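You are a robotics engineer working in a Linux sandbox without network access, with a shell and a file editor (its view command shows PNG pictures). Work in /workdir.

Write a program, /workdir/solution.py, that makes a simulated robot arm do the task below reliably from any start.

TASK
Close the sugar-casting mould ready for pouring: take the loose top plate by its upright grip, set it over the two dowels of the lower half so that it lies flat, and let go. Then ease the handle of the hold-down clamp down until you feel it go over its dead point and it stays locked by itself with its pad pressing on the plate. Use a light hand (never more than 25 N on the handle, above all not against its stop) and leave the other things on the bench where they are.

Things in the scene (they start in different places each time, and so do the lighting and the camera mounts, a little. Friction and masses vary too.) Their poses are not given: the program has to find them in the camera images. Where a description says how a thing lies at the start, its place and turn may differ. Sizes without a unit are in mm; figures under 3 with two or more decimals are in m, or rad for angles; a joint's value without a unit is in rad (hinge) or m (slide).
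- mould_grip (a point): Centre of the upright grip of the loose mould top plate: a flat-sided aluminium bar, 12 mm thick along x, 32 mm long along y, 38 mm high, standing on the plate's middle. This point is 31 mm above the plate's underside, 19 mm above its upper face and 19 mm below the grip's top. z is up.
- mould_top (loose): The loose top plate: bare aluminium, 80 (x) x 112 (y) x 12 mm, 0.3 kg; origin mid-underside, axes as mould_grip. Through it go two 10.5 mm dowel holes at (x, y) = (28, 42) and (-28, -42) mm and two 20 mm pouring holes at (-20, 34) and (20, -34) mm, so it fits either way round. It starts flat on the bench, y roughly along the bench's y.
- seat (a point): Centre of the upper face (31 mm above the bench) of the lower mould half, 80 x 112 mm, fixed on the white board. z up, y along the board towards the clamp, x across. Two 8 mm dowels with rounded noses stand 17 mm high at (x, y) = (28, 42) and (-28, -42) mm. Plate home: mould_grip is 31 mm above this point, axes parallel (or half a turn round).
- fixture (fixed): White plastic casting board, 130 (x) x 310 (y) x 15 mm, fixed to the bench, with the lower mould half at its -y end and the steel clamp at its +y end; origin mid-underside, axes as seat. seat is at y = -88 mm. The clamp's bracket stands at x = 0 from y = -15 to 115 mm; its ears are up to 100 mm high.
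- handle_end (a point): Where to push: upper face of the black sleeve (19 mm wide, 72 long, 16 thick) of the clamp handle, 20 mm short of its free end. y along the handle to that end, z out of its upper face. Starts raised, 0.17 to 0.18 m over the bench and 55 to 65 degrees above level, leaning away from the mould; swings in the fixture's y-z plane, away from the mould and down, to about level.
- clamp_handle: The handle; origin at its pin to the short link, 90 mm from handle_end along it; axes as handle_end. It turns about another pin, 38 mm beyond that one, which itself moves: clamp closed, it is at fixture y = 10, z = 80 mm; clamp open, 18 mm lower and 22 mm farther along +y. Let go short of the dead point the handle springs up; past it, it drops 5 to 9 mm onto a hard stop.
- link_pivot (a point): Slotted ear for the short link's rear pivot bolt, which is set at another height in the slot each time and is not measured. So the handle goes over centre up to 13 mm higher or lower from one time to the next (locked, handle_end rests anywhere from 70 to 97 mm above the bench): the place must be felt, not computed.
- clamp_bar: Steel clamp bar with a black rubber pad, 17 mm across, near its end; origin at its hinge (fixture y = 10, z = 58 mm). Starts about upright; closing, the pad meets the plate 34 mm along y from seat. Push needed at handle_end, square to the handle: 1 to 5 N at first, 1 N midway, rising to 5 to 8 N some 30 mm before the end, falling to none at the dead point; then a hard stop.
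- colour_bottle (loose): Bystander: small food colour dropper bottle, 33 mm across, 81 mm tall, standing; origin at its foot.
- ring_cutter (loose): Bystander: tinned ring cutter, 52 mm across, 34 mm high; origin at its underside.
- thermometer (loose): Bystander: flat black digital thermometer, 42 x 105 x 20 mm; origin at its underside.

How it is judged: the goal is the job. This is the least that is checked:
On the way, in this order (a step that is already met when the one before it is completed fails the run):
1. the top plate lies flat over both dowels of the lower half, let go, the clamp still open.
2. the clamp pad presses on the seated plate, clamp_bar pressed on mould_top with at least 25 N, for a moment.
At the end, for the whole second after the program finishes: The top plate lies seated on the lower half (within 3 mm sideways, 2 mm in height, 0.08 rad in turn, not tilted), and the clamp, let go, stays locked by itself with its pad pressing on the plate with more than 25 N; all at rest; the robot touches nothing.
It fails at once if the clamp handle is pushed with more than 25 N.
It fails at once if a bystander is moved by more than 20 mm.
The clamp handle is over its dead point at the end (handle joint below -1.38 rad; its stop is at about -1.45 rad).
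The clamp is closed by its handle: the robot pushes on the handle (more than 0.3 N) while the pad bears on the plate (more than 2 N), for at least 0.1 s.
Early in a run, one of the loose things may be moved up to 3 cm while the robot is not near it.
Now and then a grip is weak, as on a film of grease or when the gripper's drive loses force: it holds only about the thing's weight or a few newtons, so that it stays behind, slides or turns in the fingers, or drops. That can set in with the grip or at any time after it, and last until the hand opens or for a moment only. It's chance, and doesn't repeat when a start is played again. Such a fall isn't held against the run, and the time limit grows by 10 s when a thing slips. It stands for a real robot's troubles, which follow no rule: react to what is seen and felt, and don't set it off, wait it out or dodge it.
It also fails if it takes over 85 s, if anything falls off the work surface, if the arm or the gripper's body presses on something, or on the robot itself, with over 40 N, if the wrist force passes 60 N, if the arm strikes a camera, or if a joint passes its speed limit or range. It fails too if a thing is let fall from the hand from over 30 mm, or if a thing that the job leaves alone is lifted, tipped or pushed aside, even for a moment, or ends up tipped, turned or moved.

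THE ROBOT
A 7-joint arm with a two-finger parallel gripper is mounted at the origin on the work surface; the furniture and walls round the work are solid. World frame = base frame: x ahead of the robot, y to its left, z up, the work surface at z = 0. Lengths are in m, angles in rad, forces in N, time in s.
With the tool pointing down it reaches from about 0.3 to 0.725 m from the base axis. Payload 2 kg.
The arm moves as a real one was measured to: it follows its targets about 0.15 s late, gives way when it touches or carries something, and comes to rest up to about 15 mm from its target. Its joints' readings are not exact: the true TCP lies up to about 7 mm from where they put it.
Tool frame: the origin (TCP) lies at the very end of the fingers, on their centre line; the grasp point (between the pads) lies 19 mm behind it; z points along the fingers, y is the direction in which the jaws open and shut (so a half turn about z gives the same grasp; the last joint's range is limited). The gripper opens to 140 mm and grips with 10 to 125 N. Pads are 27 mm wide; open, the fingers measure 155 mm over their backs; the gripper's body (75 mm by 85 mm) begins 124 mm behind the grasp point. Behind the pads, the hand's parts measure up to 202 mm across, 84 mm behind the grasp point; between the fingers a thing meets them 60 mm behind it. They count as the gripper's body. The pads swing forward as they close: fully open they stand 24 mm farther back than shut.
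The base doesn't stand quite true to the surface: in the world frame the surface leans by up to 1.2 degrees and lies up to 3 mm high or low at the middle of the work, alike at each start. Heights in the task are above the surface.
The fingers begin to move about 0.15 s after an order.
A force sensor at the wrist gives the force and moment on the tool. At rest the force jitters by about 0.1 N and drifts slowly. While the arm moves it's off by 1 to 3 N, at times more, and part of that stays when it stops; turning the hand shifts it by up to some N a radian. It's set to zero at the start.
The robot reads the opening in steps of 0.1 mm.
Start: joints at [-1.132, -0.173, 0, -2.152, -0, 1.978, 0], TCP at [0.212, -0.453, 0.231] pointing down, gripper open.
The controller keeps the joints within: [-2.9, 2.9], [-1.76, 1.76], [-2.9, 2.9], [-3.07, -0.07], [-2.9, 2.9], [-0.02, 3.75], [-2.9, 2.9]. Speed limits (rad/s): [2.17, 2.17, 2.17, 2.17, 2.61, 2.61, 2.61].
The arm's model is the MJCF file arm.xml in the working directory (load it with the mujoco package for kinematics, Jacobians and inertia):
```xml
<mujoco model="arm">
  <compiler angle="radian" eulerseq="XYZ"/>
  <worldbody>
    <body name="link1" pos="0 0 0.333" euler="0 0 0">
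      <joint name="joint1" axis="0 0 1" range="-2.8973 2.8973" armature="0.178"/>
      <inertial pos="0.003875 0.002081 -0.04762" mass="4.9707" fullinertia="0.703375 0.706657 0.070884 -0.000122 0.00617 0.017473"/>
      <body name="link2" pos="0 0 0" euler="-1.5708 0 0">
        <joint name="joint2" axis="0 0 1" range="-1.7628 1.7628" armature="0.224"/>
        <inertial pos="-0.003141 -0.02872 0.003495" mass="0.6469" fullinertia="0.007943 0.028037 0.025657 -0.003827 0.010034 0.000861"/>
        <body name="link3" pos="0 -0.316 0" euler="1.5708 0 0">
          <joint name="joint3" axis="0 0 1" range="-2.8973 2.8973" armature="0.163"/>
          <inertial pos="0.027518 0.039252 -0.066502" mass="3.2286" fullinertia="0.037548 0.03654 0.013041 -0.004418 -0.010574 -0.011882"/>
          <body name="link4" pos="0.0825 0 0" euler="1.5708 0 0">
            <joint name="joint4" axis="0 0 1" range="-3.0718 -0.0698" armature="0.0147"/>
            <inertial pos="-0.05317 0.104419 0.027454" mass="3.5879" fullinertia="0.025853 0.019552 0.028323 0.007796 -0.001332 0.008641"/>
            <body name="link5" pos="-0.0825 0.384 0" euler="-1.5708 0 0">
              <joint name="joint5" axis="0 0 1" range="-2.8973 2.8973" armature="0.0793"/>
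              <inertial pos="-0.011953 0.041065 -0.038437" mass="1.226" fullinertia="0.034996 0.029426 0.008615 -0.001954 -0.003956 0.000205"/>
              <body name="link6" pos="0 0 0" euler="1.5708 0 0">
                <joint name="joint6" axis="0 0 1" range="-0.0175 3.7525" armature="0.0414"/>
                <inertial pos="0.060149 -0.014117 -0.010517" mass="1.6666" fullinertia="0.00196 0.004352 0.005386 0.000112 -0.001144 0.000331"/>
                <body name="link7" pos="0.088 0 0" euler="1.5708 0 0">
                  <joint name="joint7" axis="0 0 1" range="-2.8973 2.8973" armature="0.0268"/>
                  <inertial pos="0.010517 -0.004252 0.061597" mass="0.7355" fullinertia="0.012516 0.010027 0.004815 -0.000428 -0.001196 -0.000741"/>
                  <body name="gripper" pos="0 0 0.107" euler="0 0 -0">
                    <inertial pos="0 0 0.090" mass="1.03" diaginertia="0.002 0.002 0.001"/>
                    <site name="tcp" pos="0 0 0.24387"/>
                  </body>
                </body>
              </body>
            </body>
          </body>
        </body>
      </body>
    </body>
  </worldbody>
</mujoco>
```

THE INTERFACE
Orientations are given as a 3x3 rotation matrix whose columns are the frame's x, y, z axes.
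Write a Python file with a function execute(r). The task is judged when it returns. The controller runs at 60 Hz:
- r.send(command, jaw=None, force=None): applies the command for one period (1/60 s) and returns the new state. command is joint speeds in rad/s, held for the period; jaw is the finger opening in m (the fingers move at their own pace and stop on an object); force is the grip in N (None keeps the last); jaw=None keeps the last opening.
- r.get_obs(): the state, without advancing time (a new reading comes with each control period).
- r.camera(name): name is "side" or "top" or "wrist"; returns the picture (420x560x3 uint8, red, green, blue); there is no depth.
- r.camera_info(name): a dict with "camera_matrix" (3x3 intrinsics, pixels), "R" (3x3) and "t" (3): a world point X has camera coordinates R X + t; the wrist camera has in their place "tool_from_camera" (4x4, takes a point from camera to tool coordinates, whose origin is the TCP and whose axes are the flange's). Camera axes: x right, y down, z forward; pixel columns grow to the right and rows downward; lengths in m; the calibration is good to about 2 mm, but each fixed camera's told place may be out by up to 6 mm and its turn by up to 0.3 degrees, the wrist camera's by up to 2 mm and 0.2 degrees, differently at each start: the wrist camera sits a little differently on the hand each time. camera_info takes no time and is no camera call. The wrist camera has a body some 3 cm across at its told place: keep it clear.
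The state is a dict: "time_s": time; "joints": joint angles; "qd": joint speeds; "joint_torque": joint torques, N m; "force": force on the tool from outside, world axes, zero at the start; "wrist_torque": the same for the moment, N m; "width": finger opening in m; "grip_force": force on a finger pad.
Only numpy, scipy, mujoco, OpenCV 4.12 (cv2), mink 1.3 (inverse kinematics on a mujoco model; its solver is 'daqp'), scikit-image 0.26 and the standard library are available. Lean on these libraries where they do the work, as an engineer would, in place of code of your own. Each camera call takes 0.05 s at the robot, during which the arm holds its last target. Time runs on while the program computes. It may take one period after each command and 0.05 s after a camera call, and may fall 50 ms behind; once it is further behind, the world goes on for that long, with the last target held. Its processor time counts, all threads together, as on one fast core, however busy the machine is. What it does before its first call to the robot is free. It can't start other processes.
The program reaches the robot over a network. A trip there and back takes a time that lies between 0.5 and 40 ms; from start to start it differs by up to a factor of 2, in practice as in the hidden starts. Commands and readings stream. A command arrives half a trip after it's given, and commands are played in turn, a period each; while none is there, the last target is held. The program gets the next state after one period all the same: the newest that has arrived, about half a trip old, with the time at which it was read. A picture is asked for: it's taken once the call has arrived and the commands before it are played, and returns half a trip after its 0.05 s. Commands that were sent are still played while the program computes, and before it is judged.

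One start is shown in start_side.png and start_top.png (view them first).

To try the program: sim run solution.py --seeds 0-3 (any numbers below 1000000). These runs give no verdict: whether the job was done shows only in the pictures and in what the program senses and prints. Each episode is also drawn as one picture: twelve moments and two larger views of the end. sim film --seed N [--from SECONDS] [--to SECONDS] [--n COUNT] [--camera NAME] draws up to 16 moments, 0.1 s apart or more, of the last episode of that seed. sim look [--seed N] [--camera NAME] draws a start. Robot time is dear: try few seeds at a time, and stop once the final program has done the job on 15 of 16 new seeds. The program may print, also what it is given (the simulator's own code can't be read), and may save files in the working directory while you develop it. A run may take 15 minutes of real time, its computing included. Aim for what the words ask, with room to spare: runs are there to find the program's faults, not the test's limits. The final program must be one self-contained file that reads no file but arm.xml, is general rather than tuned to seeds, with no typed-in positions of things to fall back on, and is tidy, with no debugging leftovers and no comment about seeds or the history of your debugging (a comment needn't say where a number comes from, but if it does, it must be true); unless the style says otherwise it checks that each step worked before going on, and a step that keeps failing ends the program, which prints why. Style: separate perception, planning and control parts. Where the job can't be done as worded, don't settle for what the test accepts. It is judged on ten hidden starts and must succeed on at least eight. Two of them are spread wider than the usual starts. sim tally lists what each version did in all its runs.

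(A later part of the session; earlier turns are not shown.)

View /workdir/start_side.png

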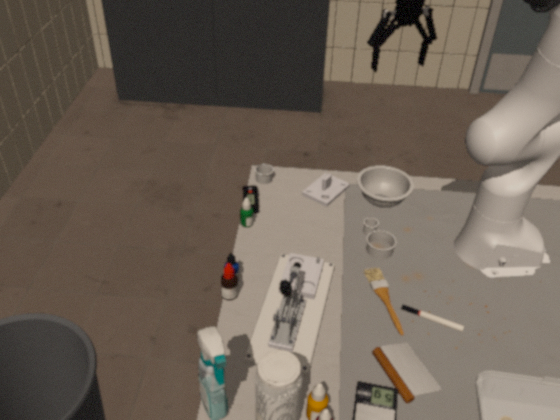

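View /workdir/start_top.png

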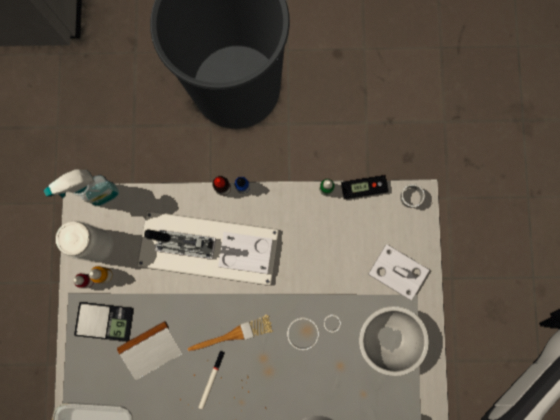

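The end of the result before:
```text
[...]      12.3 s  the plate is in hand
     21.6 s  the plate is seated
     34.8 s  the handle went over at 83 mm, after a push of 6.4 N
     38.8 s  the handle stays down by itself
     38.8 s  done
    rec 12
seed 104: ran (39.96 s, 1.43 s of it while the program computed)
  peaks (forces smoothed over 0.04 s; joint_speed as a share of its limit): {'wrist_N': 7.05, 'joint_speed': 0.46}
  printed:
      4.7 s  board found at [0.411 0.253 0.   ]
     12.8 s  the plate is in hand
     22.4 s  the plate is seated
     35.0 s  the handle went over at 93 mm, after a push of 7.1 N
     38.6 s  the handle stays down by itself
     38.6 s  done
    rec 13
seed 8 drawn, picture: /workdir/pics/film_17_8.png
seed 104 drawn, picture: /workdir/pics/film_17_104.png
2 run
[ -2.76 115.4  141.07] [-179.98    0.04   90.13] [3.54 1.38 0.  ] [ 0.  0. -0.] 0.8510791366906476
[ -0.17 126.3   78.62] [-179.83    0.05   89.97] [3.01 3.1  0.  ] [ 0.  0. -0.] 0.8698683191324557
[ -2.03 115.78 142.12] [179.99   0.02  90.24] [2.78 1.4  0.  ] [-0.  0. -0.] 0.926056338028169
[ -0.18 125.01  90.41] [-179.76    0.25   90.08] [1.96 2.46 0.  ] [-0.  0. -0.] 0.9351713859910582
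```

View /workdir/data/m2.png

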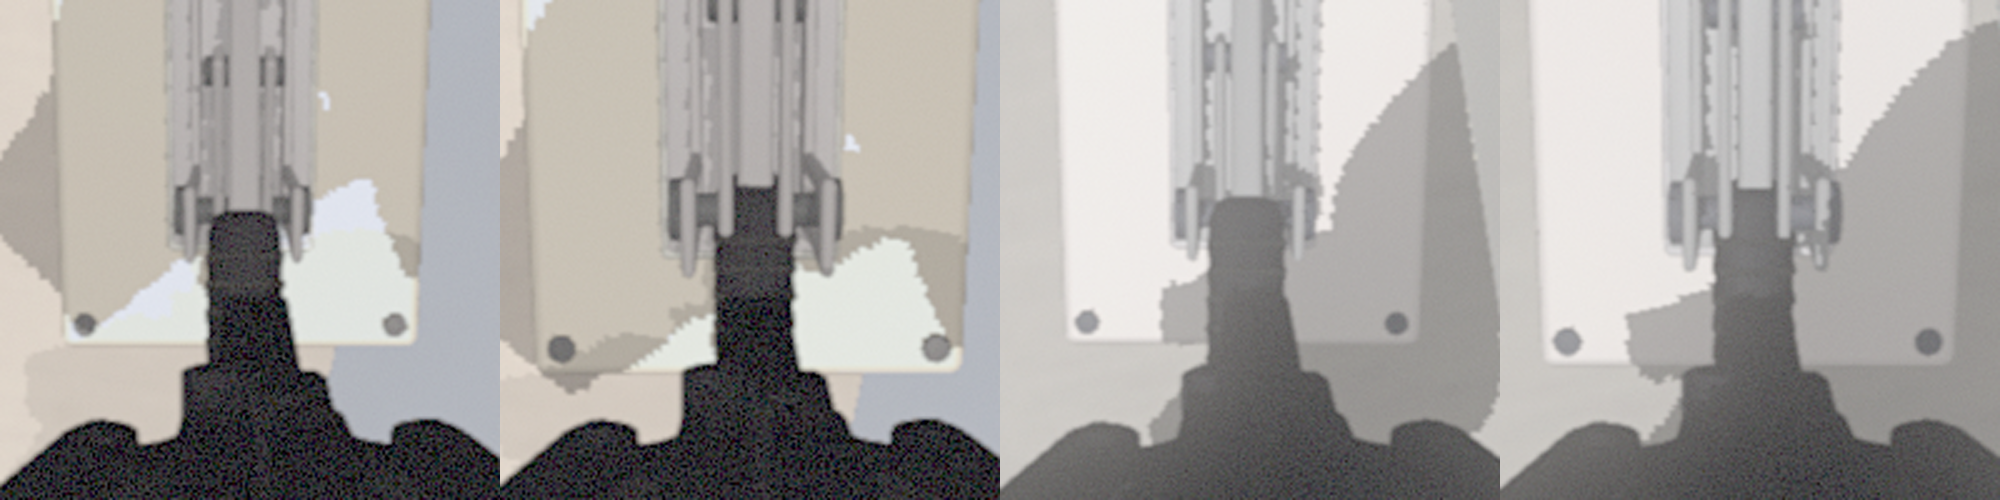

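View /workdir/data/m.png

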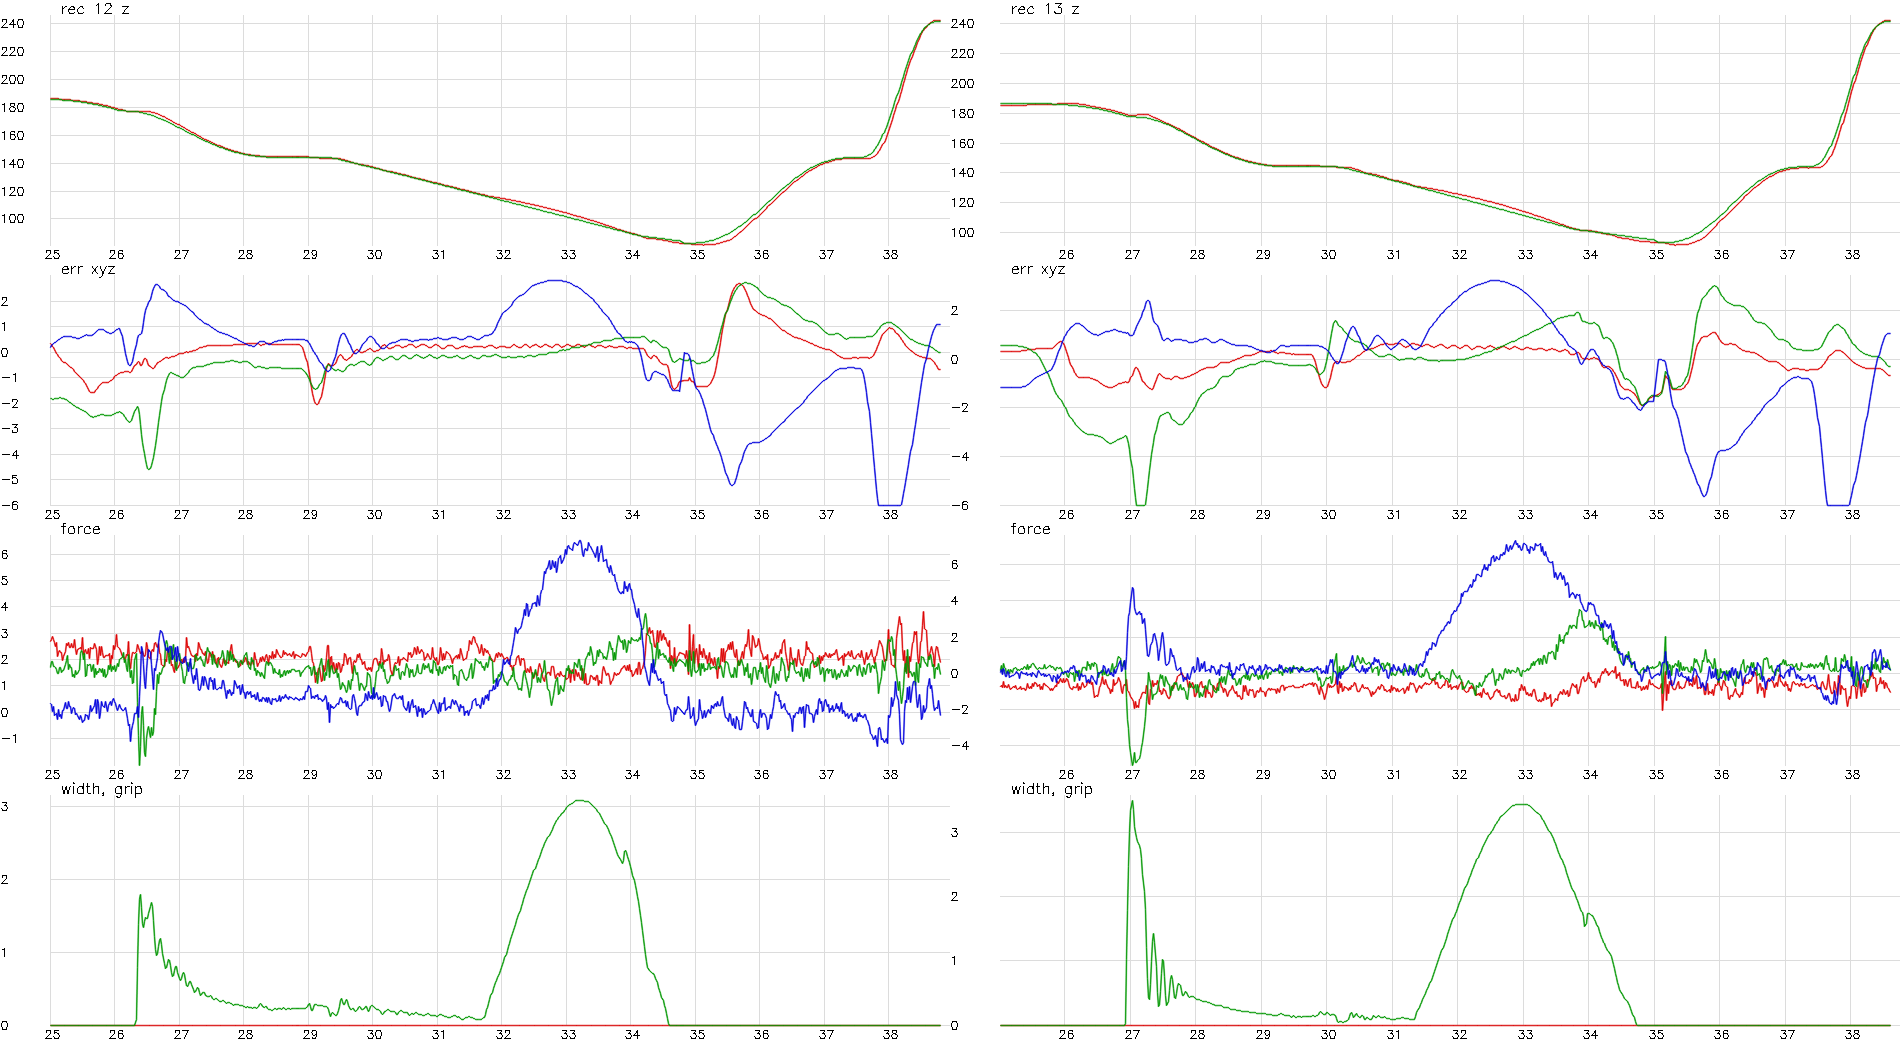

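```bash
cd /workdir; cat solution.py | sed -n 1,400p
```

```bash
cd /workdir; cat solution.py | sed -n '401,$p'; awk 'length>110' solution.py | wc -l
```

```text
"""Close the sugar-casting mould: seat the top plate on its dowels, then lock the clamp.

Parts: shapes of the things, perception, planning, control, and the job that ties them together.
Poses are 4x4 matrices, in the world frame unless named otherwise. Units: m, rad, N, s.
"""
from collections import deque
from copy import copy
from typing import NamedTuple

import cv2
import mink
import mujoco
import numpy as np
from scipy import fft
from scipy.optimize import least_squares
from scipy.spatial.transform import Rotation

cv2.setNumThreads(0)
inv, norm = np.linalg.inv, np.linalg.norm
UP = np.array([0.0, 0.0, 1.0])
PERIOD = 1 / 60


class StepFailed(Exception):
    """A step did not work; the message says why."""


class PlateLost(StepFailed):
    """The jaws have closed on nothing."""


def pose(xyz=(0, 0, 0), rotvec=(0, 0, 0)):
    T = np.eye(4)
    T[:3, :3] = Rotation.from_rotvec(rotvec).as_matrix()
    T[:3, 3] = xyz
    return T


def apply(T, points):
    return points @ T[:3, :3].T + T[:3, 3]


def rotvec_of(T):
    return Rotation.from_matrix(T[:3, :3]).as_rotvec()


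def tilt_of(T):
    return np.arccos(np.clip(T[2, 2], -1, 1))


def shifted(T, offset):
    return pose(offset) @ T


HALF_TURN = pose(rotvec=np.pi * UP)


def nearer_turn(T, like):
    """Of a plate pose and its half-turned twin, the one that is turned like `like`."""
    return T if T[:3, 1] @ like[:3, 1] >= 0 else T @ HALF_TURN


# ------------------------------------------------------------------------------- shapes

PLATE_THICKNESS = 0.012
GRIP_THICKNESS = 0.012
GRIP_HEIGHT = 0.031  # of the grip's centre above the plate's underside
DOWEL_HEIGHT = 0.017
DOWEL_RADIUS_FROM_SEAT = np.hypot(0.028, 0.042)
SEAT, BOARD_END = pose((0, -0.088, 0.031)), pose((0, 0.155, 0.015))  # in the board's frame


class Outline(NamedTuple):
    """Samples of a thing's level edges, in its own frame."""
    points: np.ndarray
    normals: np.ndarray  # level, pointing away from the face that the edge bounds
    walls: np.ndarray  # height of the wall below the edge
    spots: np.ndarray  # whether the edge is the rim of a dark spot
    weights: np.ndarray

    def __add__(self, other):
        return Outline(*(np.concatenate(pair) for pair in zip(self, other)))


def edge(points, normals, z, wall=0.0, spot=False, weight=1.0):
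    ones = np.ones(len(points))
    return Outline(np.c_[points, z * ones], np.c_[normals, 0 * ones], wall * ones,
                   spot * ones > 0, weight * ones)


def rectangle(centre, size, z, **kind):
    points, normals = [], []
    half = np.array(size) / 2
    for normal in np.array([(1, 0), (-1, 0), (0, 1), (0, -1)]):
        along = np.abs(normal[::-1])
        for s in np.arange(0.002 - half @ along, half @ along - 0.001, 0.002):
            points.append(centre + normal * half + s * along)
            normals.append(normal)
    return edge(points, normals, z, **kind)


def circle(centre, diameter, z, hole=False, **kind):
    angles = np.linspace(0, 2 * np.pi, int(np.pi * diameter / 0.0015), endpoint=False)
    rays = np.c_[np.cos(angles), np.sin(angles)]
    return edge(centre + rays * diameter / 2, -rays if hole else rays, z, **kind)


def plate_holes(x, y, bore):
    """A pair of opposite holes, outlined along the middle of their chamfers."""
    rim = dict(diameter=bore + 0.001, z=PLATE_THICKNESS, hole=True, wall=PLATE_THICKNESS, weight=0.6)
    return circle((x, y), **rim) + circle((-x, -y), **rim)


def board_screws(y):
    return (circle((0.056, y), 0.008, 0.0155, spot=True, weight=2.0)
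            + circle((-0.056, y), 0.008, 0.0155, spot=True, weight=2.0))


PLATE_RIM = rectangle((0, 0), (0.080, 0.112), PLATE_THICKNESS, wall=PLATE_THICKNESS)
POURING_HOLES = plate_holes(-0.020, 0.034, 0.020)
PLATE = PLATE_RIM + POURING_HOLES + plate_holes(0.028, 0.042, 0.0105)
PLATE_CORNERS = np.array([(x, y, z) for x in (-0.040, 0.040) for y in (-0.056, 0.056)
                          for z in (0, PLATE_THICKNESS)])
# The board's edges are rounded: they show a little inside its sides and less sharply.
BOARD_RIM = rectangle((0, 0), (0.1285, 0.309), 0.0125, weight=0.3)
BOARD_SCREWS = board_screws(-0.146) + board_screws(0.146)
BOARD = BOARD_RIM + BOARD_SCREWS
# The mixing bowl flares out, so its rim can overhang a plate that lies beside it.
BOWL_DIAMETER = 0.147
BOWL_RIM = circle((0, 0), BOWL_DIAMETER, 0.055) + circle((0, 0), 0.131, 0.055)

# The clamp's linkage, as (y, z) in the board's frame. The link's pivot is a mid-slot estimate.
BAR_HINGE = np.array([0.010, 0.058])
CRANK, CRANK_OPEN = 0.022, np.radians(80)
LINK_PIN, HANDLE_END = 0.038, 0.128  # along the handle, from the crank
SLEEVE_HALF_THICKNESS = 0.008
LINK_PIVOT = np.array([0.090, 0.081])
CLAMPING_HEIGHT = 0.145  # of the handle's end: the pad bears on the plate only below this


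def handle_end(angle):
    """Where to push, in the board's frame, with the handle `angle` above level."""
    axis, normal = np.array([np.cos(angle), np.sin(angle)]), np.array([-np.sin(angle), np.cos(angle)])
    cranks = np.linspace(0, CRANK_OPEN, 400)
    pins = BAR_HINGE + CRANK * np.c_[np.sin(cranks), np.cos(cranks)]
    link = norm(LINK_PIVOT - pins[0]) - LINK_PIN
    pin = pins[np.abs(norm(pins + LINK_PIN * axis - LINK_PIVOT, axis=1) - link).argmin()]
    return np.r_[0.0, pin + HANDLE_END * axis + SLEEVE_HALF_THICKNESS * normal]


# --------------------------------------------------------------------------- perception

class View:
    """A picture with the camera's pose, and the image gradients that the matchers work on."""

    def __init__(self, image, camera_matrix, camera_pose):
        self.matrix = camera_matrix @ inv(camera_pose)[:3]
        red, green, blue = cv2.split(image.astype(np.float32) * np.float32(150 / np.percentile(image[::4, ::4], 80)))
        self.grey = cv2.GaussianBlur((red + green + blue) / 3, (0, 0), 0.6)
        # Aluminium and white plastic can be equally bright, but their tints differ, in shadow too.
        tints = [gain * cv2.GaussianBlur(tint / (self.grey + 20), (0, 0), 1.0)
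                 for gain, tint in ((500, green - (red + blue) / 2), (200, blue - red))]
        self.layers = cv2.merge([self.grey, *tints])
        self.gx = cv2.Sobel(self.layers, -1, 1, 0, scale=1 / 8)
        self.gy = cv2.Sobel(self.layers, -1, 0, 1, scale=1 / 8)
        self.black = (self.grey < 30).astype(np.uint8)
        # Large black areas are the fingers and the clamp's rubber parts, which hide edges.
        hiding = cv2.morphologyEx(self.black, cv2.MORPH_OPEN, np.ones((13, 13), np.uint8))
        hiding = cv2.dilate(hiding, np.ones((41, 41), np.uint8)) & self.black
        self.clear = 1 - cv2.dilate(hiding, np.ones((7, 7), np.uint8))

    def project(self, points):
        h = points @ self.matrix[:, :3].T + self.matrix[:, 3]
        return h[..., :2] / h[..., 2:]

    @staticmethod
    def sample(layer, pixels):
        """Values of an image layer at a 2-D array of pixel positions; zero outside the picture."""
        return cv2.remap(layer, pixels.astype(np.float32), None, cv2.INTER_LINEAR)

    def behind(self, corners):
        """The same view with whatever lies behind a convex body marked as hidden."""
        view = copy(self)
        hull = cv2.convexHull(np.round(self.project(corners)).astype(np.int32))
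        view.clear = cv2.fillConvexPoly(self.clear.copy(), hull, 0)
        cv2.polylines(view.clear, [hull], True, 0, 3)
        return view

    def edge_directions(self, plane, cell, shape):
        """Edges on a grid centred in a plane: complex numbers of twice their angle, at most 1."""
        grid = np.array([[cell, 0, -cell * (shape[1] // 2)], [0, cell, -cell * (shape[0] // 2)],
                         [0, 0, 0], [0, 0, 1]])
        warp = dict(M=self.matrix @ plane @ grid, dsize=shape[::-1],
                    flags=cv2.INTER_LINEAR | cv2.WARP_INVERSE_MAP)
        flat = cv2.warpPerspective(self.layers, **warp)
        g = cv2.Sobel(flat, -1, 1, 0, scale=1 / 8) + 1j * cv2.Sobel(flat, -1, 0, 1, scale=1 / 8)
        field = (g * g).sum(2) / ((np.abs(g) ** 2).sum(2) + 2.5 ** 2)
        return field * cv2.warpPerspective(self.clear, **warp)


def search(view, outline, frames, cell, shape, turns, count=1):
    """Slide and turn an outline in the x-y plane of each frame.

    Returns the `count` best separate places of each frame as (score, pose), best first.
    """
    place = (outline.points @ [1, 1j, 0]) / cell
    direction = (outline.normals @ [1, 1j, 0]) ** 2 / len(place)
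    templates = np.zeros((len(turns), *shape), np.complex64)
    for template, spin in zip(templates, np.exp(1j * turns)):
        p = np.round(place * spin)
        np.add.at(template, (p.imag.astype(int), p.real.astype(int)), direction * spin ** 2)
    templates = fft.fft2(templates, overwrite_x=True).conj()

    found = []
    for frame in frames:
        field = view.edge_directions(frame @ pose(outline.points[0, 2] * UP), cell, shape)
        scores = fft.ifft2(templates * fft.fft2(field.astype(np.complex64)), overwrite_x=True).real
        best = np.ascontiguousarray(scores.max(0))
        for _ in range(count):
            _, score, _, (u, v) = cv2.minMaxLoc(best)
            offset = (cell * (u - shape[1] // 2), cell * (v - shape[0] // 2), 0)
            found.append((score, frame @ pose(offset, turns[scores[:, v, u].argmax()] * UP)))
            cv2.circle(best, (u, v), int(0.05 / cell), -1, cv2.FILLED)
    return sorted(found, key=lambda item: -item[0])


class Matches(NamedTuple):
    pixels: np.ndarray  # the image edge found for each sample of an outline
    normals: np.ndarray
    offsets: np.ndarray  # its distance from where the sample is expected, in pixels
    weights: np.ndarray  # zero where there is none
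    visible: np.ndarray


def match_edges(view, outline, T, reach):
    """Look `reach` pixels to either side of each sample for an image edge that runs its way."""
    points = apply(T, outline.points)
    outward = outline.normals @ T[:3, :3].T
    pixels = view.project(points)
    along = view.project(points + 1e-4 * np.cross(T[:3, 2], outward)) - pixels
    along /= norm(along, axis=1, keepdims=True)
    across = along[:, ::-1] * [-1, 1]
    wall_foot = view.project(points - outline.walls[:, None] * T[:3, 2])
    wall_shows = ((wall_foot - pixels) * across).sum(1) > 0.4

    steps = np.arange(-reach - 0.5, reach + 0.6, 0.5)
    line = pixels[:, None] + steps[:, None] * across[:, None]
    gx, gy = (sum(view.sample(g, line + side * along[:, None]) for side in (-1.5, 0, 1.5)) / 3
              for g in (view.gx, view.gy))
    rise = gx * across[:, 0, None, None] + gy * across[:, 1, None, None]
    drift = norm(gx * along[:, 0, None, None] + gy * along[:, 1, None, None], axis=2)
    size = norm(rise, axis=2)
    usable = (size > 1.3) & (size > 1.7 * drift) & (view.sample(view.clear, line) > 0)
    # It gets brighter out of a dark spot, and darker from a level face onto its wall.
    expected = np.where(outline.spots, 1, np.where(wall_shows, -1, 0))
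    usable &= expected[:, None] * rise[..., 0] > -1

    before, here, after = size[:, :-2], size[:, 1:-1], size[:, 2:]
    peak = usable[:, 1:-1] & (here > before) & (here >= after)
    strength = peak * here ** 2 / (here ** 2 + 3.0 ** 2)
    pick = np.arange(len(pixels)), (strength * np.exp(-(steps[1:-1] / reach) ** 2)).argmax(1)
    bend = np.maximum(2 * here[pick] - before[pick] - after[pick], 1e-6)
    offsets = steps[1:-1][pick[1]] + np.clip(0.25 * (after[pick] - before[pick]) / bend, -0.25, 0.25)
    weights = strength[pick] * outline.weights * np.where(wall_shows, 0.3, 1.0)
    visible = view.sample(view.clear, pixels[None])[0] > 0
    return Matches(pixels + offsets[:, None] * across, across, offsets, weights * visible, visible)


def support(view, outline, T, tolerance=1.0):
    """The share of the outline's visible samples within `tolerance` pixels of an image edge."""
    m = match_edges(view, outline, T, 2)
    hits = (m.weights > 0) & (np.abs(m.offsets) < tolerance)
    return hits @ outline.weights / max(m.visible @ outline.weights, 0.2 * outline.weights.sum())


def fit(view, outline, start, tilt_spread, reaches=(5, 3, 2, 1.5)):
    """Refine a pose on the image edges; `tilt_spread` is the doubt in its tilts about x and y."""
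    spread = np.r_[0.02, 0.02, 0.02, np.broadcast_to(tilt_spread, 2), 0.2]
    x = np.zeros(6)

    def moved(x):
        return start @ pose(x[:3] * spread[:3], x[3:] * spread[3:])

    for reach in reaches:
        m = match_edges(view, outline, moved(x), reach)

        def residuals(x):
            miss = ((view.project(apply(moved(x), outline.points)) - m.pixels) * m.normals).sum(1)
            return np.r_[m.weights * reach * np.arctan(miss / (0.5 * reach)) / 2, x]

        x = least_squares(residuals, x, method="lm", xtol=1e-3, ftol=1e-3).x
    return moved(x)


WORKSPACE = pose((0.5, 0, 0))  # middle of the patch in front of the robot that is searched
ANY_TURN = np.radians(np.arange(-90, 90, 3.0))
PLATE_SEEN, HELD_PLATE_SEEN = 0.6, 0.5  # the least likeness that counts as the plate
SMALLEST_TILT = 0.06  # of the plate, that one picture shows for sure


def spot_board(top):
    """Rough pose of the board in the overhead picture."""
    _, T = search(top, BOARD, [WORKSPACE], 0.002, (512, 256), np.radians(np.arange(-90, 90, 2.0)))[0]
    strip = np.array([(x, y, 0.04) for x in (-0.01, 0, 0.01) for y in np.linspace(0.04, 0.11, 15)])
    # The clamp's end of the board is the darker one.
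    return min(T, T @ HALF_TURN, key=lambda T: top.sample(top.grey, top.project(apply(T, strip))[None]).mean())


def spot_plates(top, board):
    """Rough poses of the likeliest plates in the overhead picture, best first."""
    view = top.behind(apply(board, BOARD_RIM.points))
    return [T for _, T in search(view, PLATE, [WORKSPACE], 0.002, (512, 256), ANY_TURN, count=3)]


def spot_bowl(top):
    """Place of the bowl in the overhead picture, or None."""
    score, T = search(top, BOWL_RIM, [WORKSPACE], 0.002, (512, 384), np.zeros(1))[0]
    return T[:3, 3] if score > 0.55 else None


def locate_board(view, guess):
    """Full pose of the board, lean included, from a wrist picture of all of it."""
    _, T = search(view, BOARD, [guess], 0.0015, (256, 256), np.radians(np.arange(-4, 4.1, 1.0)))[0]
    T = fit(view, BOARD, T, 0.03)
    if support(view, BOARD_SCREWS, T) < 0.6:
        raise StepFailed("the board is not where the overhead picture shows it")
    return T


def track_board(view, board, plate):
    """Pose of the board from its mould end, seen past the plate; its lean is kept."""
    view = view.behind(apply(plate, PLATE_CORNERS))
    _, T = search(view, BOARD, [board], 0.001, (384, 192), np.radians([-1.0, 0.0, 1.0]))[0]
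    fits = [fit(view, BOARD, start, 0.002) for start in (T, board)]
    best = max(fits, key=lambda T: support(view, BOARD, T))
    if support(view, BOARD, best) < 0.5 or norm(best[:3, 3] - board[:3, 3]) > 0.02:
        raise StepFailed("the board's end cannot be made out beside the plate")
    return best


def track_clamp_end(view, board):
    """The board's pose, shifted in its plane to where its clamp end shows; unchanged if in doubt."""
    T = fit(view, BOARD, board, 0.002, (10, 6, 3, 2))
    shift = (inv(board) @ T @ BOARD_END)[:3, 3] - BOARD_END[:3, 3]
    if support(view, BOARD, T) < 0.5 or norm(shift[:2]) > 0.012:
        return board
    return board @ pose((*shift[:2], 0))


def plate_likeness(view, T):
    """0 to 1. Rim and pouring holes must both fit: the lower half has the same rim."""
    return np.sqrt(support(view, PLATE_RIM, T) * support(view, POURING_HOLES, T, 1.8))


def levelled(T, plane):
    """The pose turned about its origin so that its z is parallel to that of another."""
    result = T.copy()
    result[:3, :3] = Rotation.align_vectors(plane[:3, 2], T[:3, 2])[0].as_matrix() @ T[:3, :3]
    return result


def locate_plate(view, guess, bench):
    """Pose of the loose plate near a guess, or None. It may lie raised or tilted on something."""
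    def is_tilted(T):
        return tilt_of(inv(bench) @ T) > SMALLEST_TILT

    def rating(T):
        """Lying flat on the bench or on the lower half is likelier than anything else."""
        height = (inv(bench) @ T)[2, 3]
        borne = height < 0.005 or abs(height - SEAT[2, 3]) < 0.005
        return plate_likeness(view, T) + (0.0 if is_tilted(T) else 0.07 if borne else -0.03)

    def best_of(frames, cell, shape, tries):
        fits = []
        for _, start in search(view, PLATE, frames, cell, shape, ANY_TURN)[:tries]:
            free = fit(view, PLATE, fit(view, PLATE, start, 0.01, (5, 3)), 0.15, (3, 2, 1.5))
            fits.append(fit(view, PLATE, levelled(free, bench), 0.001, (3, 2, 1.5)))
            if is_tilted(free):
                fits.append(free)
        return max(fits, key=rating)

    T = best_of([guess], 0.0015, (192, 192), 1)
    if plate_likeness(view, T) < 0.75:
        ground = levelled(guess, bench)
        ground[:3, 3] -= bench[:3, 2] * (inv(bench) @ guess)[2, 3]
        leans = [(0, 0, 0)] + [(size * np.cos(a), size * np.sin(a), 0) for size in (0.2, 0.4)
                               for a in np.arange(0, 2 * np.pi, np.pi / 4)]
        frames = [ground @ pose(height * UP, lean) for height in (0.005, 0.025, 0.045) for lean in leans]
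        T = max(T, best_of(frames, 0.002, (128, 128), 6), key=rating)
    return nearer_turn(T, guess) if plate_likeness(view, T) >= PLATE_SEEN else None


def relocate_plate(view, plate):
    """Pose of the plate, or None, from close by. The fingers hide too much to judge its tilt anew."""
    _, found = search(view, PLATE, [plate], 0.001, (256, 256), np.radians(np.arange(-30, 31, 2.0)))[0]
    T = max((fit(view, PLATE, start, 0.002) for start in (found, plate)),
            key=lambda T: plate_likeness(view, T))
    return T if plate_likeness(view, T) >= PLATE_SEEN else None
```

```text
def track_held_plate(view, expected):
    """Pose of the plate in the fingers, or None. It can slide and turn only in the pads' plane."""
    unturned = fit(view, PLATE, expected, 0.001, (4, 3, 2, 1.5))
    starts = [unturned]
    if plate_likeness(view, unturned) < 0.75:
        grip = pose(GRIP_HEIGHT * UP)
        starts += [expected @ grip @ pose(-slide * UP, (turn, 0, 0)) @ inv(grip)
                   for slide in (0, 0.012, 0.024) for turn in (-0.3, -0.15, 0, 0.15, 0.3)]
    turned = max((fit(view, PLATE, start, (0.1, 0.001), (6, 3, 2, 1.5)) for start in starts),
                 key=lambda T: plate_likeness(view, T))
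    T = unturned
    if plate_likeness(view, turned) > plate_likeness(view, unturned) + 0.1:
        has_turned = tilt_of(inv(expected) @ turned) > SMALLEST_TILT
        T = turned if has_turned else fit(view, PLATE, levelled(turned, expected), 0.001, (2, 1.5))
    return T if plate_likeness(view, T) >= HELD_PLATE_SEEN else None


class DeadPointSense:
    """Feels the handle go over: the push rises to a hump, falls away, and the handle drops off."""

    def __init__(self):
        self.peak, self.valley, self.last_touch = 0.0, None, None

    @property
    def past_hump(self):
        return self.valley is not None

    def went_over(self, push, pad_force, height):
        self.peak = max(self.peak, push)
        if not self.past_hump:
            if self.peak > 3.0 and push < min(0.65 * self.peak, self.peak - 2.0):
                self.valley, self.last_touch = push, height
            return False
        self.valley = min(self.valley, push)
        if pad_force > 0.05 or push > 1.5:
            self.last_touch = height
        dropped_off = self.last_touch - height > 0.0015
        on_the_stop = push > self.valley + 2.5
        return dropped_off or on_the_stop


# ----------------------------------------------------------------------------- planning

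# The tool pointing down, its jaws opening along a thing's x and its camera on the thing's -y side.
HAND = np.array([[0, 1, 0, 0], [1, 0, 0, 0], [0, 0, -1, 0], [0, 0, 0, 1.0]])
GRASP = pose((PLATE_THICKNESS + 0.005) * UP) @ HAND  # in the plate's frame
FINGER_SETBACK = 0.010  # of the TCP from the handle's end: the 27 mm wide tips clear the bracket
HANDLE_FORCE_LIMIT = 15.0
JAWS_WIDE, JAWS_AROUND_GRIP = 0.140, 0.045
LOOK_HEIGHT = 0.150  # of the tool, when looking for the plate
CARRY_HEIGHT = 0.100  # of the plate's underside: above the bottles
SURVEY = pose((0, -0.050, 0.240)) @ HAND  # in the board's frame


def wrist_turn(tool):
    """About the angle that the last joint takes for a tool pose that points down."""
    bearing = np.arctan2(tool[1, 3], tool[0, 3])
    return (bearing - np.arctan2(tool[1, 0], tool[0, 0]) + np.pi) % (2 * np.pi) - np.pi


def easier_turn(plate, board):
    """The plate's pose or its twin: the one whose grasp is well within the wrist's range."""
    wanted = np.clip(wrist_turn(board @ SEAT @ GRASP), -1.0, 1.0)
    return min(plate, plate @ HALF_TURN, key=lambda T: abs(wrist_turn(T @ GRASP) - wanted))


def at_height(T, z):
    return shifted(T, (z - T[2, 3]) * UP)


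def clear_of_handle(board, plate):
    """Whether the open hand can hover low over the plate without nearing the raised handle."""
    return norm((inv(board) @ plate)[:2, 3] - handle_end(np.radians(60))[:2]) > 0.14


def way_out(plate, bowl, margin=0.018):
    """The level shift, if one is needed, that takes the plate clear of the bowl's rim."""
    if bowl is None:
        return None
    nearest = min((apply(plate, PLATE_RIM.points) - bowl) * (1, 1, 0), key=norm)
    lack = BOWL_DIAMETER / 2 + margin - norm(nearest)
    return lack * nearest / norm(nearest) if lack > 0 else None


def squared_by_pads(held):
    """A plate pose in the tool frame once the flat pads have turned its x along the jaws."""
    result = held.copy()
    result[:3, :3] = Rotation.align_vectors((0, 1, 0), held[:3, 0])[0].as_matrix() @ held[:3, :3]
    return result


def over_seat(board, held, height):
    """The tool pose that puts the held plate `height` above its home."""
    return board @ SEAT @ pose(height * UP) @ inv(held)


def seat_error(board, plate):
    """How far the plate is from home: sideways, in height, in turn and in tilt."""
    E = nearer_turn(inv(board @ SEAT) @ plate, np.eye(4))
    return norm(E[:2, 3]), E[2, 3], abs(rotvec_of(E)[2]), tilt_of(E)


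def is_seated(board, plate):
    sideways, height, turn, tilt = seat_error(board, plate)
    return sideways < 0.0035 and abs(height) < 0.005 and turn < 0.06 and tilt < SMALLEST_TILT


class Stroke:
    """The path on which the leading edge of the shut fingertips follows the handle's end down.

    `jaw_offset` is where the wrist camera sees the middle of the jaws, along the tool's y.
    """

    def __init__(self, board, jaw_offset):
        self.board = board
        self.angles = np.radians(np.arange(73, -17, -2.0))
        ends = np.array([handle_end(a) for a in self.angles])
        self.points = ends - (jaw_offset, FINGER_SETBACK, 0)
        self.distances = np.r_[0, np.cumsum(norm(np.diff(ends, axis=0), axis=1))]
        self.midway = self.distances[np.argmax(ends[:, 2] < CLAMPING_HEIGHT)]
        self.length = self.distances[-1]

    def tool(self, distance):
        return self.board @ pose([np.interp(distance, self.distances, c) for c in self.points.T]) @ HAND

    def nearest(self, tool):
        """The distance along the path at which it is as high as a tool pose."""
        return np.interp(-(inv(self.board) @ tool)[2, 3], -self.points[:, 2], self.distances)

    def normal(self, distance):
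        angle = np.interp(distance, self.distances, self.angles)
        return self.board[:3, :3] @ (0, -np.sin(angle), np.cos(angle))


def progress(distance, speed, angle):
    """Smooth shares of a move, one a period, slow enough for its distance and its angle."""
    duration = 0.2 + max(distance / speed, 3.4 * np.sqrt(distance), 1.5 * angle)
    s = np.linspace(0, 1, round(duration / PERIOD) + 1)[1:]
    return s ** 3 * (10 - 15 * s + 6 * s ** 2)


class Kinematics:
    def __init__(self):
        self.model = mujoco.MjModel.from_xml_path("arm.xml")
        self.config = mink.Configuration(self.model)
        self.reach = mink.FrameTask("tcp", "site", position_cost=1.0, orientation_cost=0.5)
        self.elbow = mink.PostureTask(self.model, cost=[0, 0, 0.1, 0, 0, 0, 0])
        self.elbow.set_target(np.zeros(7))
        self.limits = [mink.ConfigurationLimit(self.model, min_distance_from_limits=0.08)]

    def tool(self, q):
        self.config.update(q)
        return self.config.get_transform_frame_to_world("tcp", "site").as_matrix()

    def flange_jacobian(self, q):
        self.config.update(q)
        J = np.zeros((6, 7))
        mujoco.mj_jacBody(self.model, self.config.data, J[:3], J[3:], self.model.body("gripper").id)
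        return J

    def joints(self, tool, q, iterations=1):
        self.config.update(q)
        self.reach.set_target(mink.SE3.from_matrix(tool))
        for _ in range(iterations):
            step = mink.solve_ik(self.config, [self.reach, self.elbow], 1.0, "daqp", 1e-6, limits=self.limits)
            self.config.integrate_inplace(step, min(1.0, 0.3 / (np.abs(step).max() + 1e-9)))
        return self.config.q

    def far_joints(self, tool, q):
        seed = q.copy()
        seed[0], seed[6] = np.arctan2(tool[1, 3], tool[0, 3]), np.clip(wrist_turn(tool), -2.7, 2.7)
        q = self.joints(tool, seed, 20)
        miss = inv(tool) @ self.tool(q)
        if norm(miss[:3, 3]) > 0.002 or norm(rotvec_of(miss)) > 0.02:
            raise StepFailed(f"{np.round(tool[:3, 3], 3)} is out of reach")
        return q


# ------------------------------------------------------------------------------ control

class Arm:
    """Follows a joint reference closely, in spite of the soft drives and their friction."""

    # The drives' springs (in the joints and at the flange) and friction, roughly.
    JOINT_STIFFNESS = np.diag([48, 37, 45, 15, 35, 27, 7.0])
    FLANGE_STIFFNESS = np.diag([700, 700, 700, 11, 11, 11.0])
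    FRICTION = np.array([1.0, 1.2, 1.0, 0.7, 0.7, 0.8, 0.25])
    TOP_SPEED = 1.6
    GRIP_FORCE = 70.0

    def __init__(self, robot):
        self.robot, self.kin = robot, Kinematics()
        self.state = robot.get_obs()
        self.target = np.array(self.state["joints"])
        self.references = deque([self.target] * 5, maxlen=5)
        self.trim = np.zeros(7)
        self.forces = deque([self.state["force"]], maxlen=6)
        self.jaw = JAWS_WIDE
        self.holding = False

    @property
    def tool(self):
        return self.kin.tool(self.state["joints"])

    @property
    def reference(self):
        return self.kin.tool(self.references[-1])

    @property
    def force(self):
        return np.mean(self.forces, axis=0)

    def step(self, q):
        """One period towards the joint reference q."""
        speed = (q - self.references[-1]) / PERIOD
        self.references.append(q)
        due, due_speed = self.references[0], (self.references[1] - self.references[0]) / PERIOD
        error = due - self.state["joints"] + 0.14 * (due_speed - self.state["qd"])
        self.trim *= 1 - 1.3 * np.abs(speed) * PERIOD
        self.trim = np.clip(self.trim + 1.7 * PERIOD * np.clip(error, -0.013, 0.013), -0.04, 0.04)
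        J = self.kin.flange_jacobian(q)
        unstick = np.linalg.solve(self.JOINT_STIFFNESS + J.T @ self.FLANGE_STIFFNESS @ J,
                                  0.7 * self.FRICTION * np.clip(error / 0.003 + speed / 0.012, -1, 1))
        target = q + 0.09 * speed + 0.25 * np.clip(error, -0.02, 0.02) + self.trim + unstick
        command = np.clip((target - self.target) / PERIOD, -self.TOP_SPEED, self.TOP_SPEED)
        self.target = self.target + command * PERIOD
        self.state = self.robot.send(command, jaw=self.jaw, force=self.GRIP_FORCE)
        self.forces.append(self.state["force"])
        if self.holding and self.state["width"] < GRIP_THICKNESS / 3:
            self.holding = False
            raise PlateLost("the plate slipped out of the fingers")

    def step_to(self, tool):
        self.step(self.kin.joints(tool, self.references[-1]))

    def wait(self, duration):
        for _ in range(round(duration / PERIOD)):
            self.step(self.references[-1])

    def settle(self, tolerance=0.002, patience=0.8):
        """Wait until the arm is still and near its reference, but no longer than `patience`."""
        self.wait(0.1)
        for _ in range(round(patience / PERIOD)):
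            near = norm(self.tool[:3, 3] - self.reference[:3, 3]) < tolerance
            if near and np.abs(self.state["qd"]).max() < 0.008:
                return
            self.wait(PERIOD)

    def stop_here(self):
        """Give up the rest of a move: take the arm's present place as the reference."""
        self.references.extend([np.array(self.state["joints"])] * self.references.maxlen)

    def travel(self, tool):
        """A long move through free space."""
        start, zero = self.references[-1], self.force
        change = self.kin.far_joints(tool, start) - start
        distance = norm(tool[:3, 3] - self.reference[:3, 3])
        for s in progress(distance, 0.28, np.abs(change).max()):
            self.step(start + s * change)
            if norm(self.force - zero) > 20:
                self.stop_here()
                raise StepFailed("the hand ran into something")

    def line(self, tool, speed, force_limit=12.0):
        """A straight move at the given mean speed. Stops on contact and then returns False."""
        start, zero = self.reference, self.force
        shift, turn = tool[:3, 3] - start[:3, 3], rotvec_of(inv(start) @ tool)
        for s in progress(norm(shift), speed, 1.5 * norm(turn)):
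            self.step_to(shifted(start, s * shift) @ pose(rotvec=s * turn))
            if norm(self.force - zero) > force_limit:
                self.stop_here()
                return False
        return True

    def lower(self, depth, speed, touch):
        """Go down until the push back reaches `touch`, giving way sideways."""
        start, zero = self.reference, self.force
        give = np.zeros(2)
        for travelled in np.arange(0, depth, speed * PERIOD):
            felt = self.force - zero
            if felt[2] > touch:
                break
            sideways = felt[:2] * max(0.0, 1 - 1.5 / (norm(felt[:2]) + 1e-9))
            give = np.clip(give + 0.002 * sideways * PERIOD, -0.005, 0.005)
            self.step_to(shifted(start, (*give, -travelled)))
        self.stop_here()

    def set_jaw(self, opening, speed=0.15):
        """Move the fingers and wait until they have stopped."""
        width = self.state["width"]
        for jaw in np.linspace(width, opening, round(abs(opening - width) / speed / PERIOD) + 2):
            self.jaw = jaw
            self.wait(PERIOD)
        self.wait(0.2)
        for _ in range(25):
            before = self.state["width"]
            self.wait(0.1)
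            if abs(self.state["width"] - before) < 0.0003:
                return

    def look(self, camera="wrist"):
        image, info = self.robot.camera(camera), self.robot.camera_info(camera)
        self.state = self.robot.get_obs()
        if camera == "wrist":
            return View(image, info["camera_matrix"], self.tool @ info["tool_from_camera"])
        to_camera = np.eye(4)
        to_camera[:3, :3], to_camera[:3, 3] = info["R"], info["t"]
        return View(image, info["camera_matrix"], inv(to_camera))


# ---------------------------------------------------------------------------------- job

class Job:
    def __init__(self, robot):
        self.arm = Arm(robot)
        self.parked = self.arm.tool
        self.board = self.bowl = None
        self.jaw_offset = 0.0  # see Stroke
        self.guesses = []  # where to look for the plate next

    def say(self, text):
        print(f"{self.arm.state['time_s']:5.1f} s  {text}")

    def run(self):
        self.retry(self.survey, 2)
        self.retry(self.seat_plate, 5)
        self.retry(self.lock_clamp, 2)

    def retry(self, step, tries):
        for left in reversed(range(tries)):
            try:
                return step()
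            except StepFailed as why:
                if not left:
                    raise
                self.say(f"{why}; trying again")

    def rise(self, z):
        if self.arm.reference[2, 3] < z:
            self.arm.line(at_height(self.arm.reference, z), 0.15, force_limit=20)

    def overview(self):
        """The overhead picture, with the arm out of the way."""
        if norm(self.arm.tool[:3, 3] - self.parked[:3, 3]) > 0.05:
            self.rise(self.parked[2, 3])
            self.arm.travel(self.parked)
        return self.arm.look("top")

    def survey(self):
        top = self.overview()
        board = spot_board(top)
        self.guesses, self.bowl = spot_plates(top, board), spot_bowl(top)
        self.arm.travel(board @ SURVEY)
        self.arm.settle()
        self.board = locate_board(self.arm.look(), board)
        self.say(f"board found at {np.round(self.board[:3, 3], 3)}")

    def seat_plate(self):
        plate, seated = self.find_plate()
        if not seated:
            try:
                self.place(self.pick(plate))
            except PlateLost:
                self.expect_plate_below()
                raise
            finally:
                self.let_go()
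            if not self.find_plate()[1]:
                raise StepFailed("the plate does not lie flat over the dowels")
        self.say("the plate is seated")

    def expect_plate_below(self):
        self.guesses = [at_height(levelled(self.arm.tool @ inv(GRASP), self.board), self.board[2, 3])]

    def find_plate(self):
        """Look for the plate from above. Returns its pose and whether it is seated."""
        arm = self.arm
        if not self.guesses:
            self.guesses = spot_plates(self.overview(), self.board)
        while self.guesses:
            guess = easier_turn(self.guesses.pop(0), self.board)
            height = LOOK_HEIGHT if clear_of_handle(self.board, guess) else SURVEY[2, 3]
            self.rise(height)
            arm.jaw = JAWS_WIDE
            arm.travel(at_height(levelled(guess, self.board) @ GRASP, height))
            arm.settle()
            view = arm.look()
            plate = locate_plate(view, guess, self.board)
            if plate is not None:
                self.guesses = [plate]
                if seat_error(self.board, plate)[0] < 0.012:
                    self.board = track_board(view, self.board, plate)
                return easier_turn(plate, self.board), is_seated(self.board, plate)
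        raise StepFailed("the plate is not to be seen")

    def pick(self, plate):
        """Grasp and lift the plate. Returns its pose in the tool frame."""
        arm = self.arm
        plate = self.approach(plate)
        arm.line(plate @ GRASP, 0.05, force_limit=7)
        arm.settle(0.001, 0.4)
        if norm((inv(plate @ GRASP) @ arm.tool)[:3, 3]) > 0.008:
            raise StepFailed("the fingers were stopped on the way to the grip")
        arm.set_jaw(0.0, speed=0.06)
        if abs(arm.state["width"] - GRIP_THICKNESS) > 0.005:
            raise StepFailed("the fingers did not close on the grip")
        grasped = squared_by_pads(inv(arm.tool) @ plate)
        arm.holding = True
        self.lift(way_out(plate, self.bowl))
        held, _ = self.see_held(grasped)
        slip = inv(grasped) @ held
        if abs(slip[2, 3]) > 0.008 or tilt_of(slip) > 0.3:
            raise StepFailed("the plate has slid in the fingers")
        self.jaw_offset = apply(held, GRIP_HEIGHT * UP)[1]
        self.say("the plate is in hand")
        return held

    def approach(self, plate):
        """Bring the open fingers just over the grip. Returns the plate's pose as seen from there."""
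        arm = self.arm
        if tilt_of(plate) > 0.6:
            raise StepFailed("the plate lies too steeply to be grasped")
        arm.jaw = JAWS_AROUND_GRIP
        for _ in range(3):
            hover = plate @ pose(0.05 * UP) @ GRASP
            if norm(hover[:2, 3] - arm.tool[:2, 3]) > 0.04:
                arm.travel(at_height(hover, arm.reference[2, 3]))
            arm.travel(hover)
            arm.settle()
            before, plate = plate, relocate_plate(arm.look(), plate)
            if plate is None:
                raise StepFailed("the plate is not to be seen from close by")
            self.guesses = [plate]
            change = inv(before) @ plate
            if norm(change[:2, 3]) < 0.008 and norm(rotvec_of(change)) < 0.1:
                return plate
        raise StepFailed("the plate does not stay put")

    def lift(self, sidestep):
        start = self.arm.reference
        path = [] if sidestep is None else [shifted(start, sidestep + 0.015 * UP)]
        path.append(at_height(path[-1] if path else start, CARRY_HEIGHT + GRASP[2, 3]))
        for tool in path:
            if not self.arm.line(tool, 0.08, force_limit=20):
                raise StepFailed("the plate is caught on something")

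    def see_held(self, held, tolerance=0.002):
        """Look at the plate in the fingers. Returns its pose in the tool frame, and the view."""
        arm = self.arm
        arm.settle(tolerance)
        view = arm.look()
        plate = track_held_plate(view, arm.tool @ held)
        if plate is None:
            raise StepFailed("the plate is not to be seen in the fingers")
        return inv(arm.tool) @ plate, view

    def place(self, held):
        """Carry the plate over, line it up by eye just above the dowels and lower it by feel."""
        arm, board = self.arm, self.board
        arm.travel(over_seat(board, held, CARRY_HEIGHT - SEAT[2, 3]))
        held, _ = self.see_held(held, 0.005)
        for _ in range(3):
            arm.line(over_seat(board, held, DOWEL_HEIGHT + 0.015), 0.06)
            board, held = self.line_up(board, held)
            arm.lower(seat_error(board, arm.tool @ held)[1] + 0.02, 0.012, touch=6.0)
            if seat_error(board, arm.tool @ held)[1] < 0.005:
                self.guesses = [board @ SEAT]
                arm.holding = False
                return
            self.say("the plate did not go down over the dowels")
        raise StepFailed("the plate will not go over the dowels")

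    def line_up(self, board, held):
        """Correct until holes and dowels agree in one picture. Returns both poses as last seen."""
        arm = self.arm
        for left in reversed(range(6)):
            seen, view = self.see_held(held, 0.0005)
            # Close above the lower half the plate shows less clearly: only a real slip counts.
            slip = inv(held) @ seen
            if norm(slip[:3, 3]) > 0.002 or tilt_of(slip) > SMALLEST_TILT:
                held = seen
            board = track_board(view, board, arm.tool @ held)
            sideways, height, turn, tilt = seat_error(board, arm.tool @ held)
            miss = sideways + DOWEL_RADIUS_FROM_SEAT * turn
            if miss < (0.001 if left > 2 else 0.002) and height < DOWEL_HEIGHT + 0.008 and tilt < 0.04:
                return board, held
            arm.line(over_seat(board, held, DOWEL_HEIGHT + 0.005), 0.03, force_limit=6)
        raise StepFailed("the plate cannot be lined up with the dowels")

    def let_go(self):
        """Open the fingers, first setting the plate down if it still hangs in them."""
        arm = self.arm
        if arm.holding:
            arm.holding = False
            self.expect_plate_below()
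            arm.lower(arm.tool[2, 3] - self.board[2, 3] - 0.008, 0.03, touch=6.0)
        arm.set_jaw(JAWS_AROUND_GRIP)

    def lock_clamp(self):
        arm, stroke = self.arm, Stroke(self.board, self.jaw_offset)
        arm.jaw = 0.0
        self.rise(stroke.tool(0)[2, 3])
        arm.travel(stroke.tool(0))
        arm.settle()
        arm.wait(0.2)
        zero = arm.force
        try:
            self.follow(stroke, zero, 0.0, stroke.midway, 0.02)
            # The handle is all but free here: centre the fingertips on it before the load builds.
            arm.settle()
            stroke = Stroke(track_clamp_end(arm.look(), self.board), self.jaw_offset)
            arm.line(stroke.tool(stroke.midway), 0.02)
            self.ease_over(stroke, zero)
            if self.follow(stroke, zero, stroke.nearest(arm.tool), stroke.midway, 0.025) > 2.5:
                raise StepFailed("the handle came up again with the fingers")
        finally:
            self.rise(SURVEY[2, 3])
        self.say("the handle stays down by itself")

    def push(self, stroke, zero, distance):
        """One period towards a place on the stroke. Returns the push square to the handle."""
        arm = self.arm
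        arm.step_to(stroke.tool(distance))
        if norm(arm.force - zero) > HANDLE_FORCE_LIMIT:
            arm.stop_here()
            raise StepFailed("the handle needs too hard a push")
        return (arm.force - zero) @ stroke.normal(distance)

    def follow(self, stroke, zero, start, end, speed):
        """Move along the stroke. Returns the greatest push after the first few millimetres."""
        distances = start + (end - start) * progress(abs(end - start), speed, 0)
        pushes = np.array([self.push(stroke, zero, distance) for distance in distances])
        return pushes[np.abs(distances - start) > 0.008].max(initial=0.0)

    def ease_over(self, stroke, zero):
        """Push on slowly from midway, and stop as soon as the handle is felt to go over."""
        arm, sense = self.arm, DeadPointSense()
        distance, speed = stroke.midway, 0.0
        while distance < stroke.length:
            speed += np.clip((0.006 if sense.past_hump else 0.012) - speed, -0.001, 0.001)
            distance += speed * PERIOD
            push = self.push(stroke, zero, distance)
            height = (inv(self.board) @ arm.tool)[2, 3]
            if sense.went_over(push, arm.state["grip_force"], height):
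                arm.stop_here()
                self.say(f"the handle went over at {height * 1e3:.0f} mm, after a push of {sense.peak:.1f} N")
                return
        raise StepFailed("no dead point was felt")


def execute(r):
    job = Job(r)
    try:
        job.run()
        job.say("done: the mould is closed and the clamp is locked")
    except StepFailed as why:
        job.say(f"stopped: {why}")
2
```

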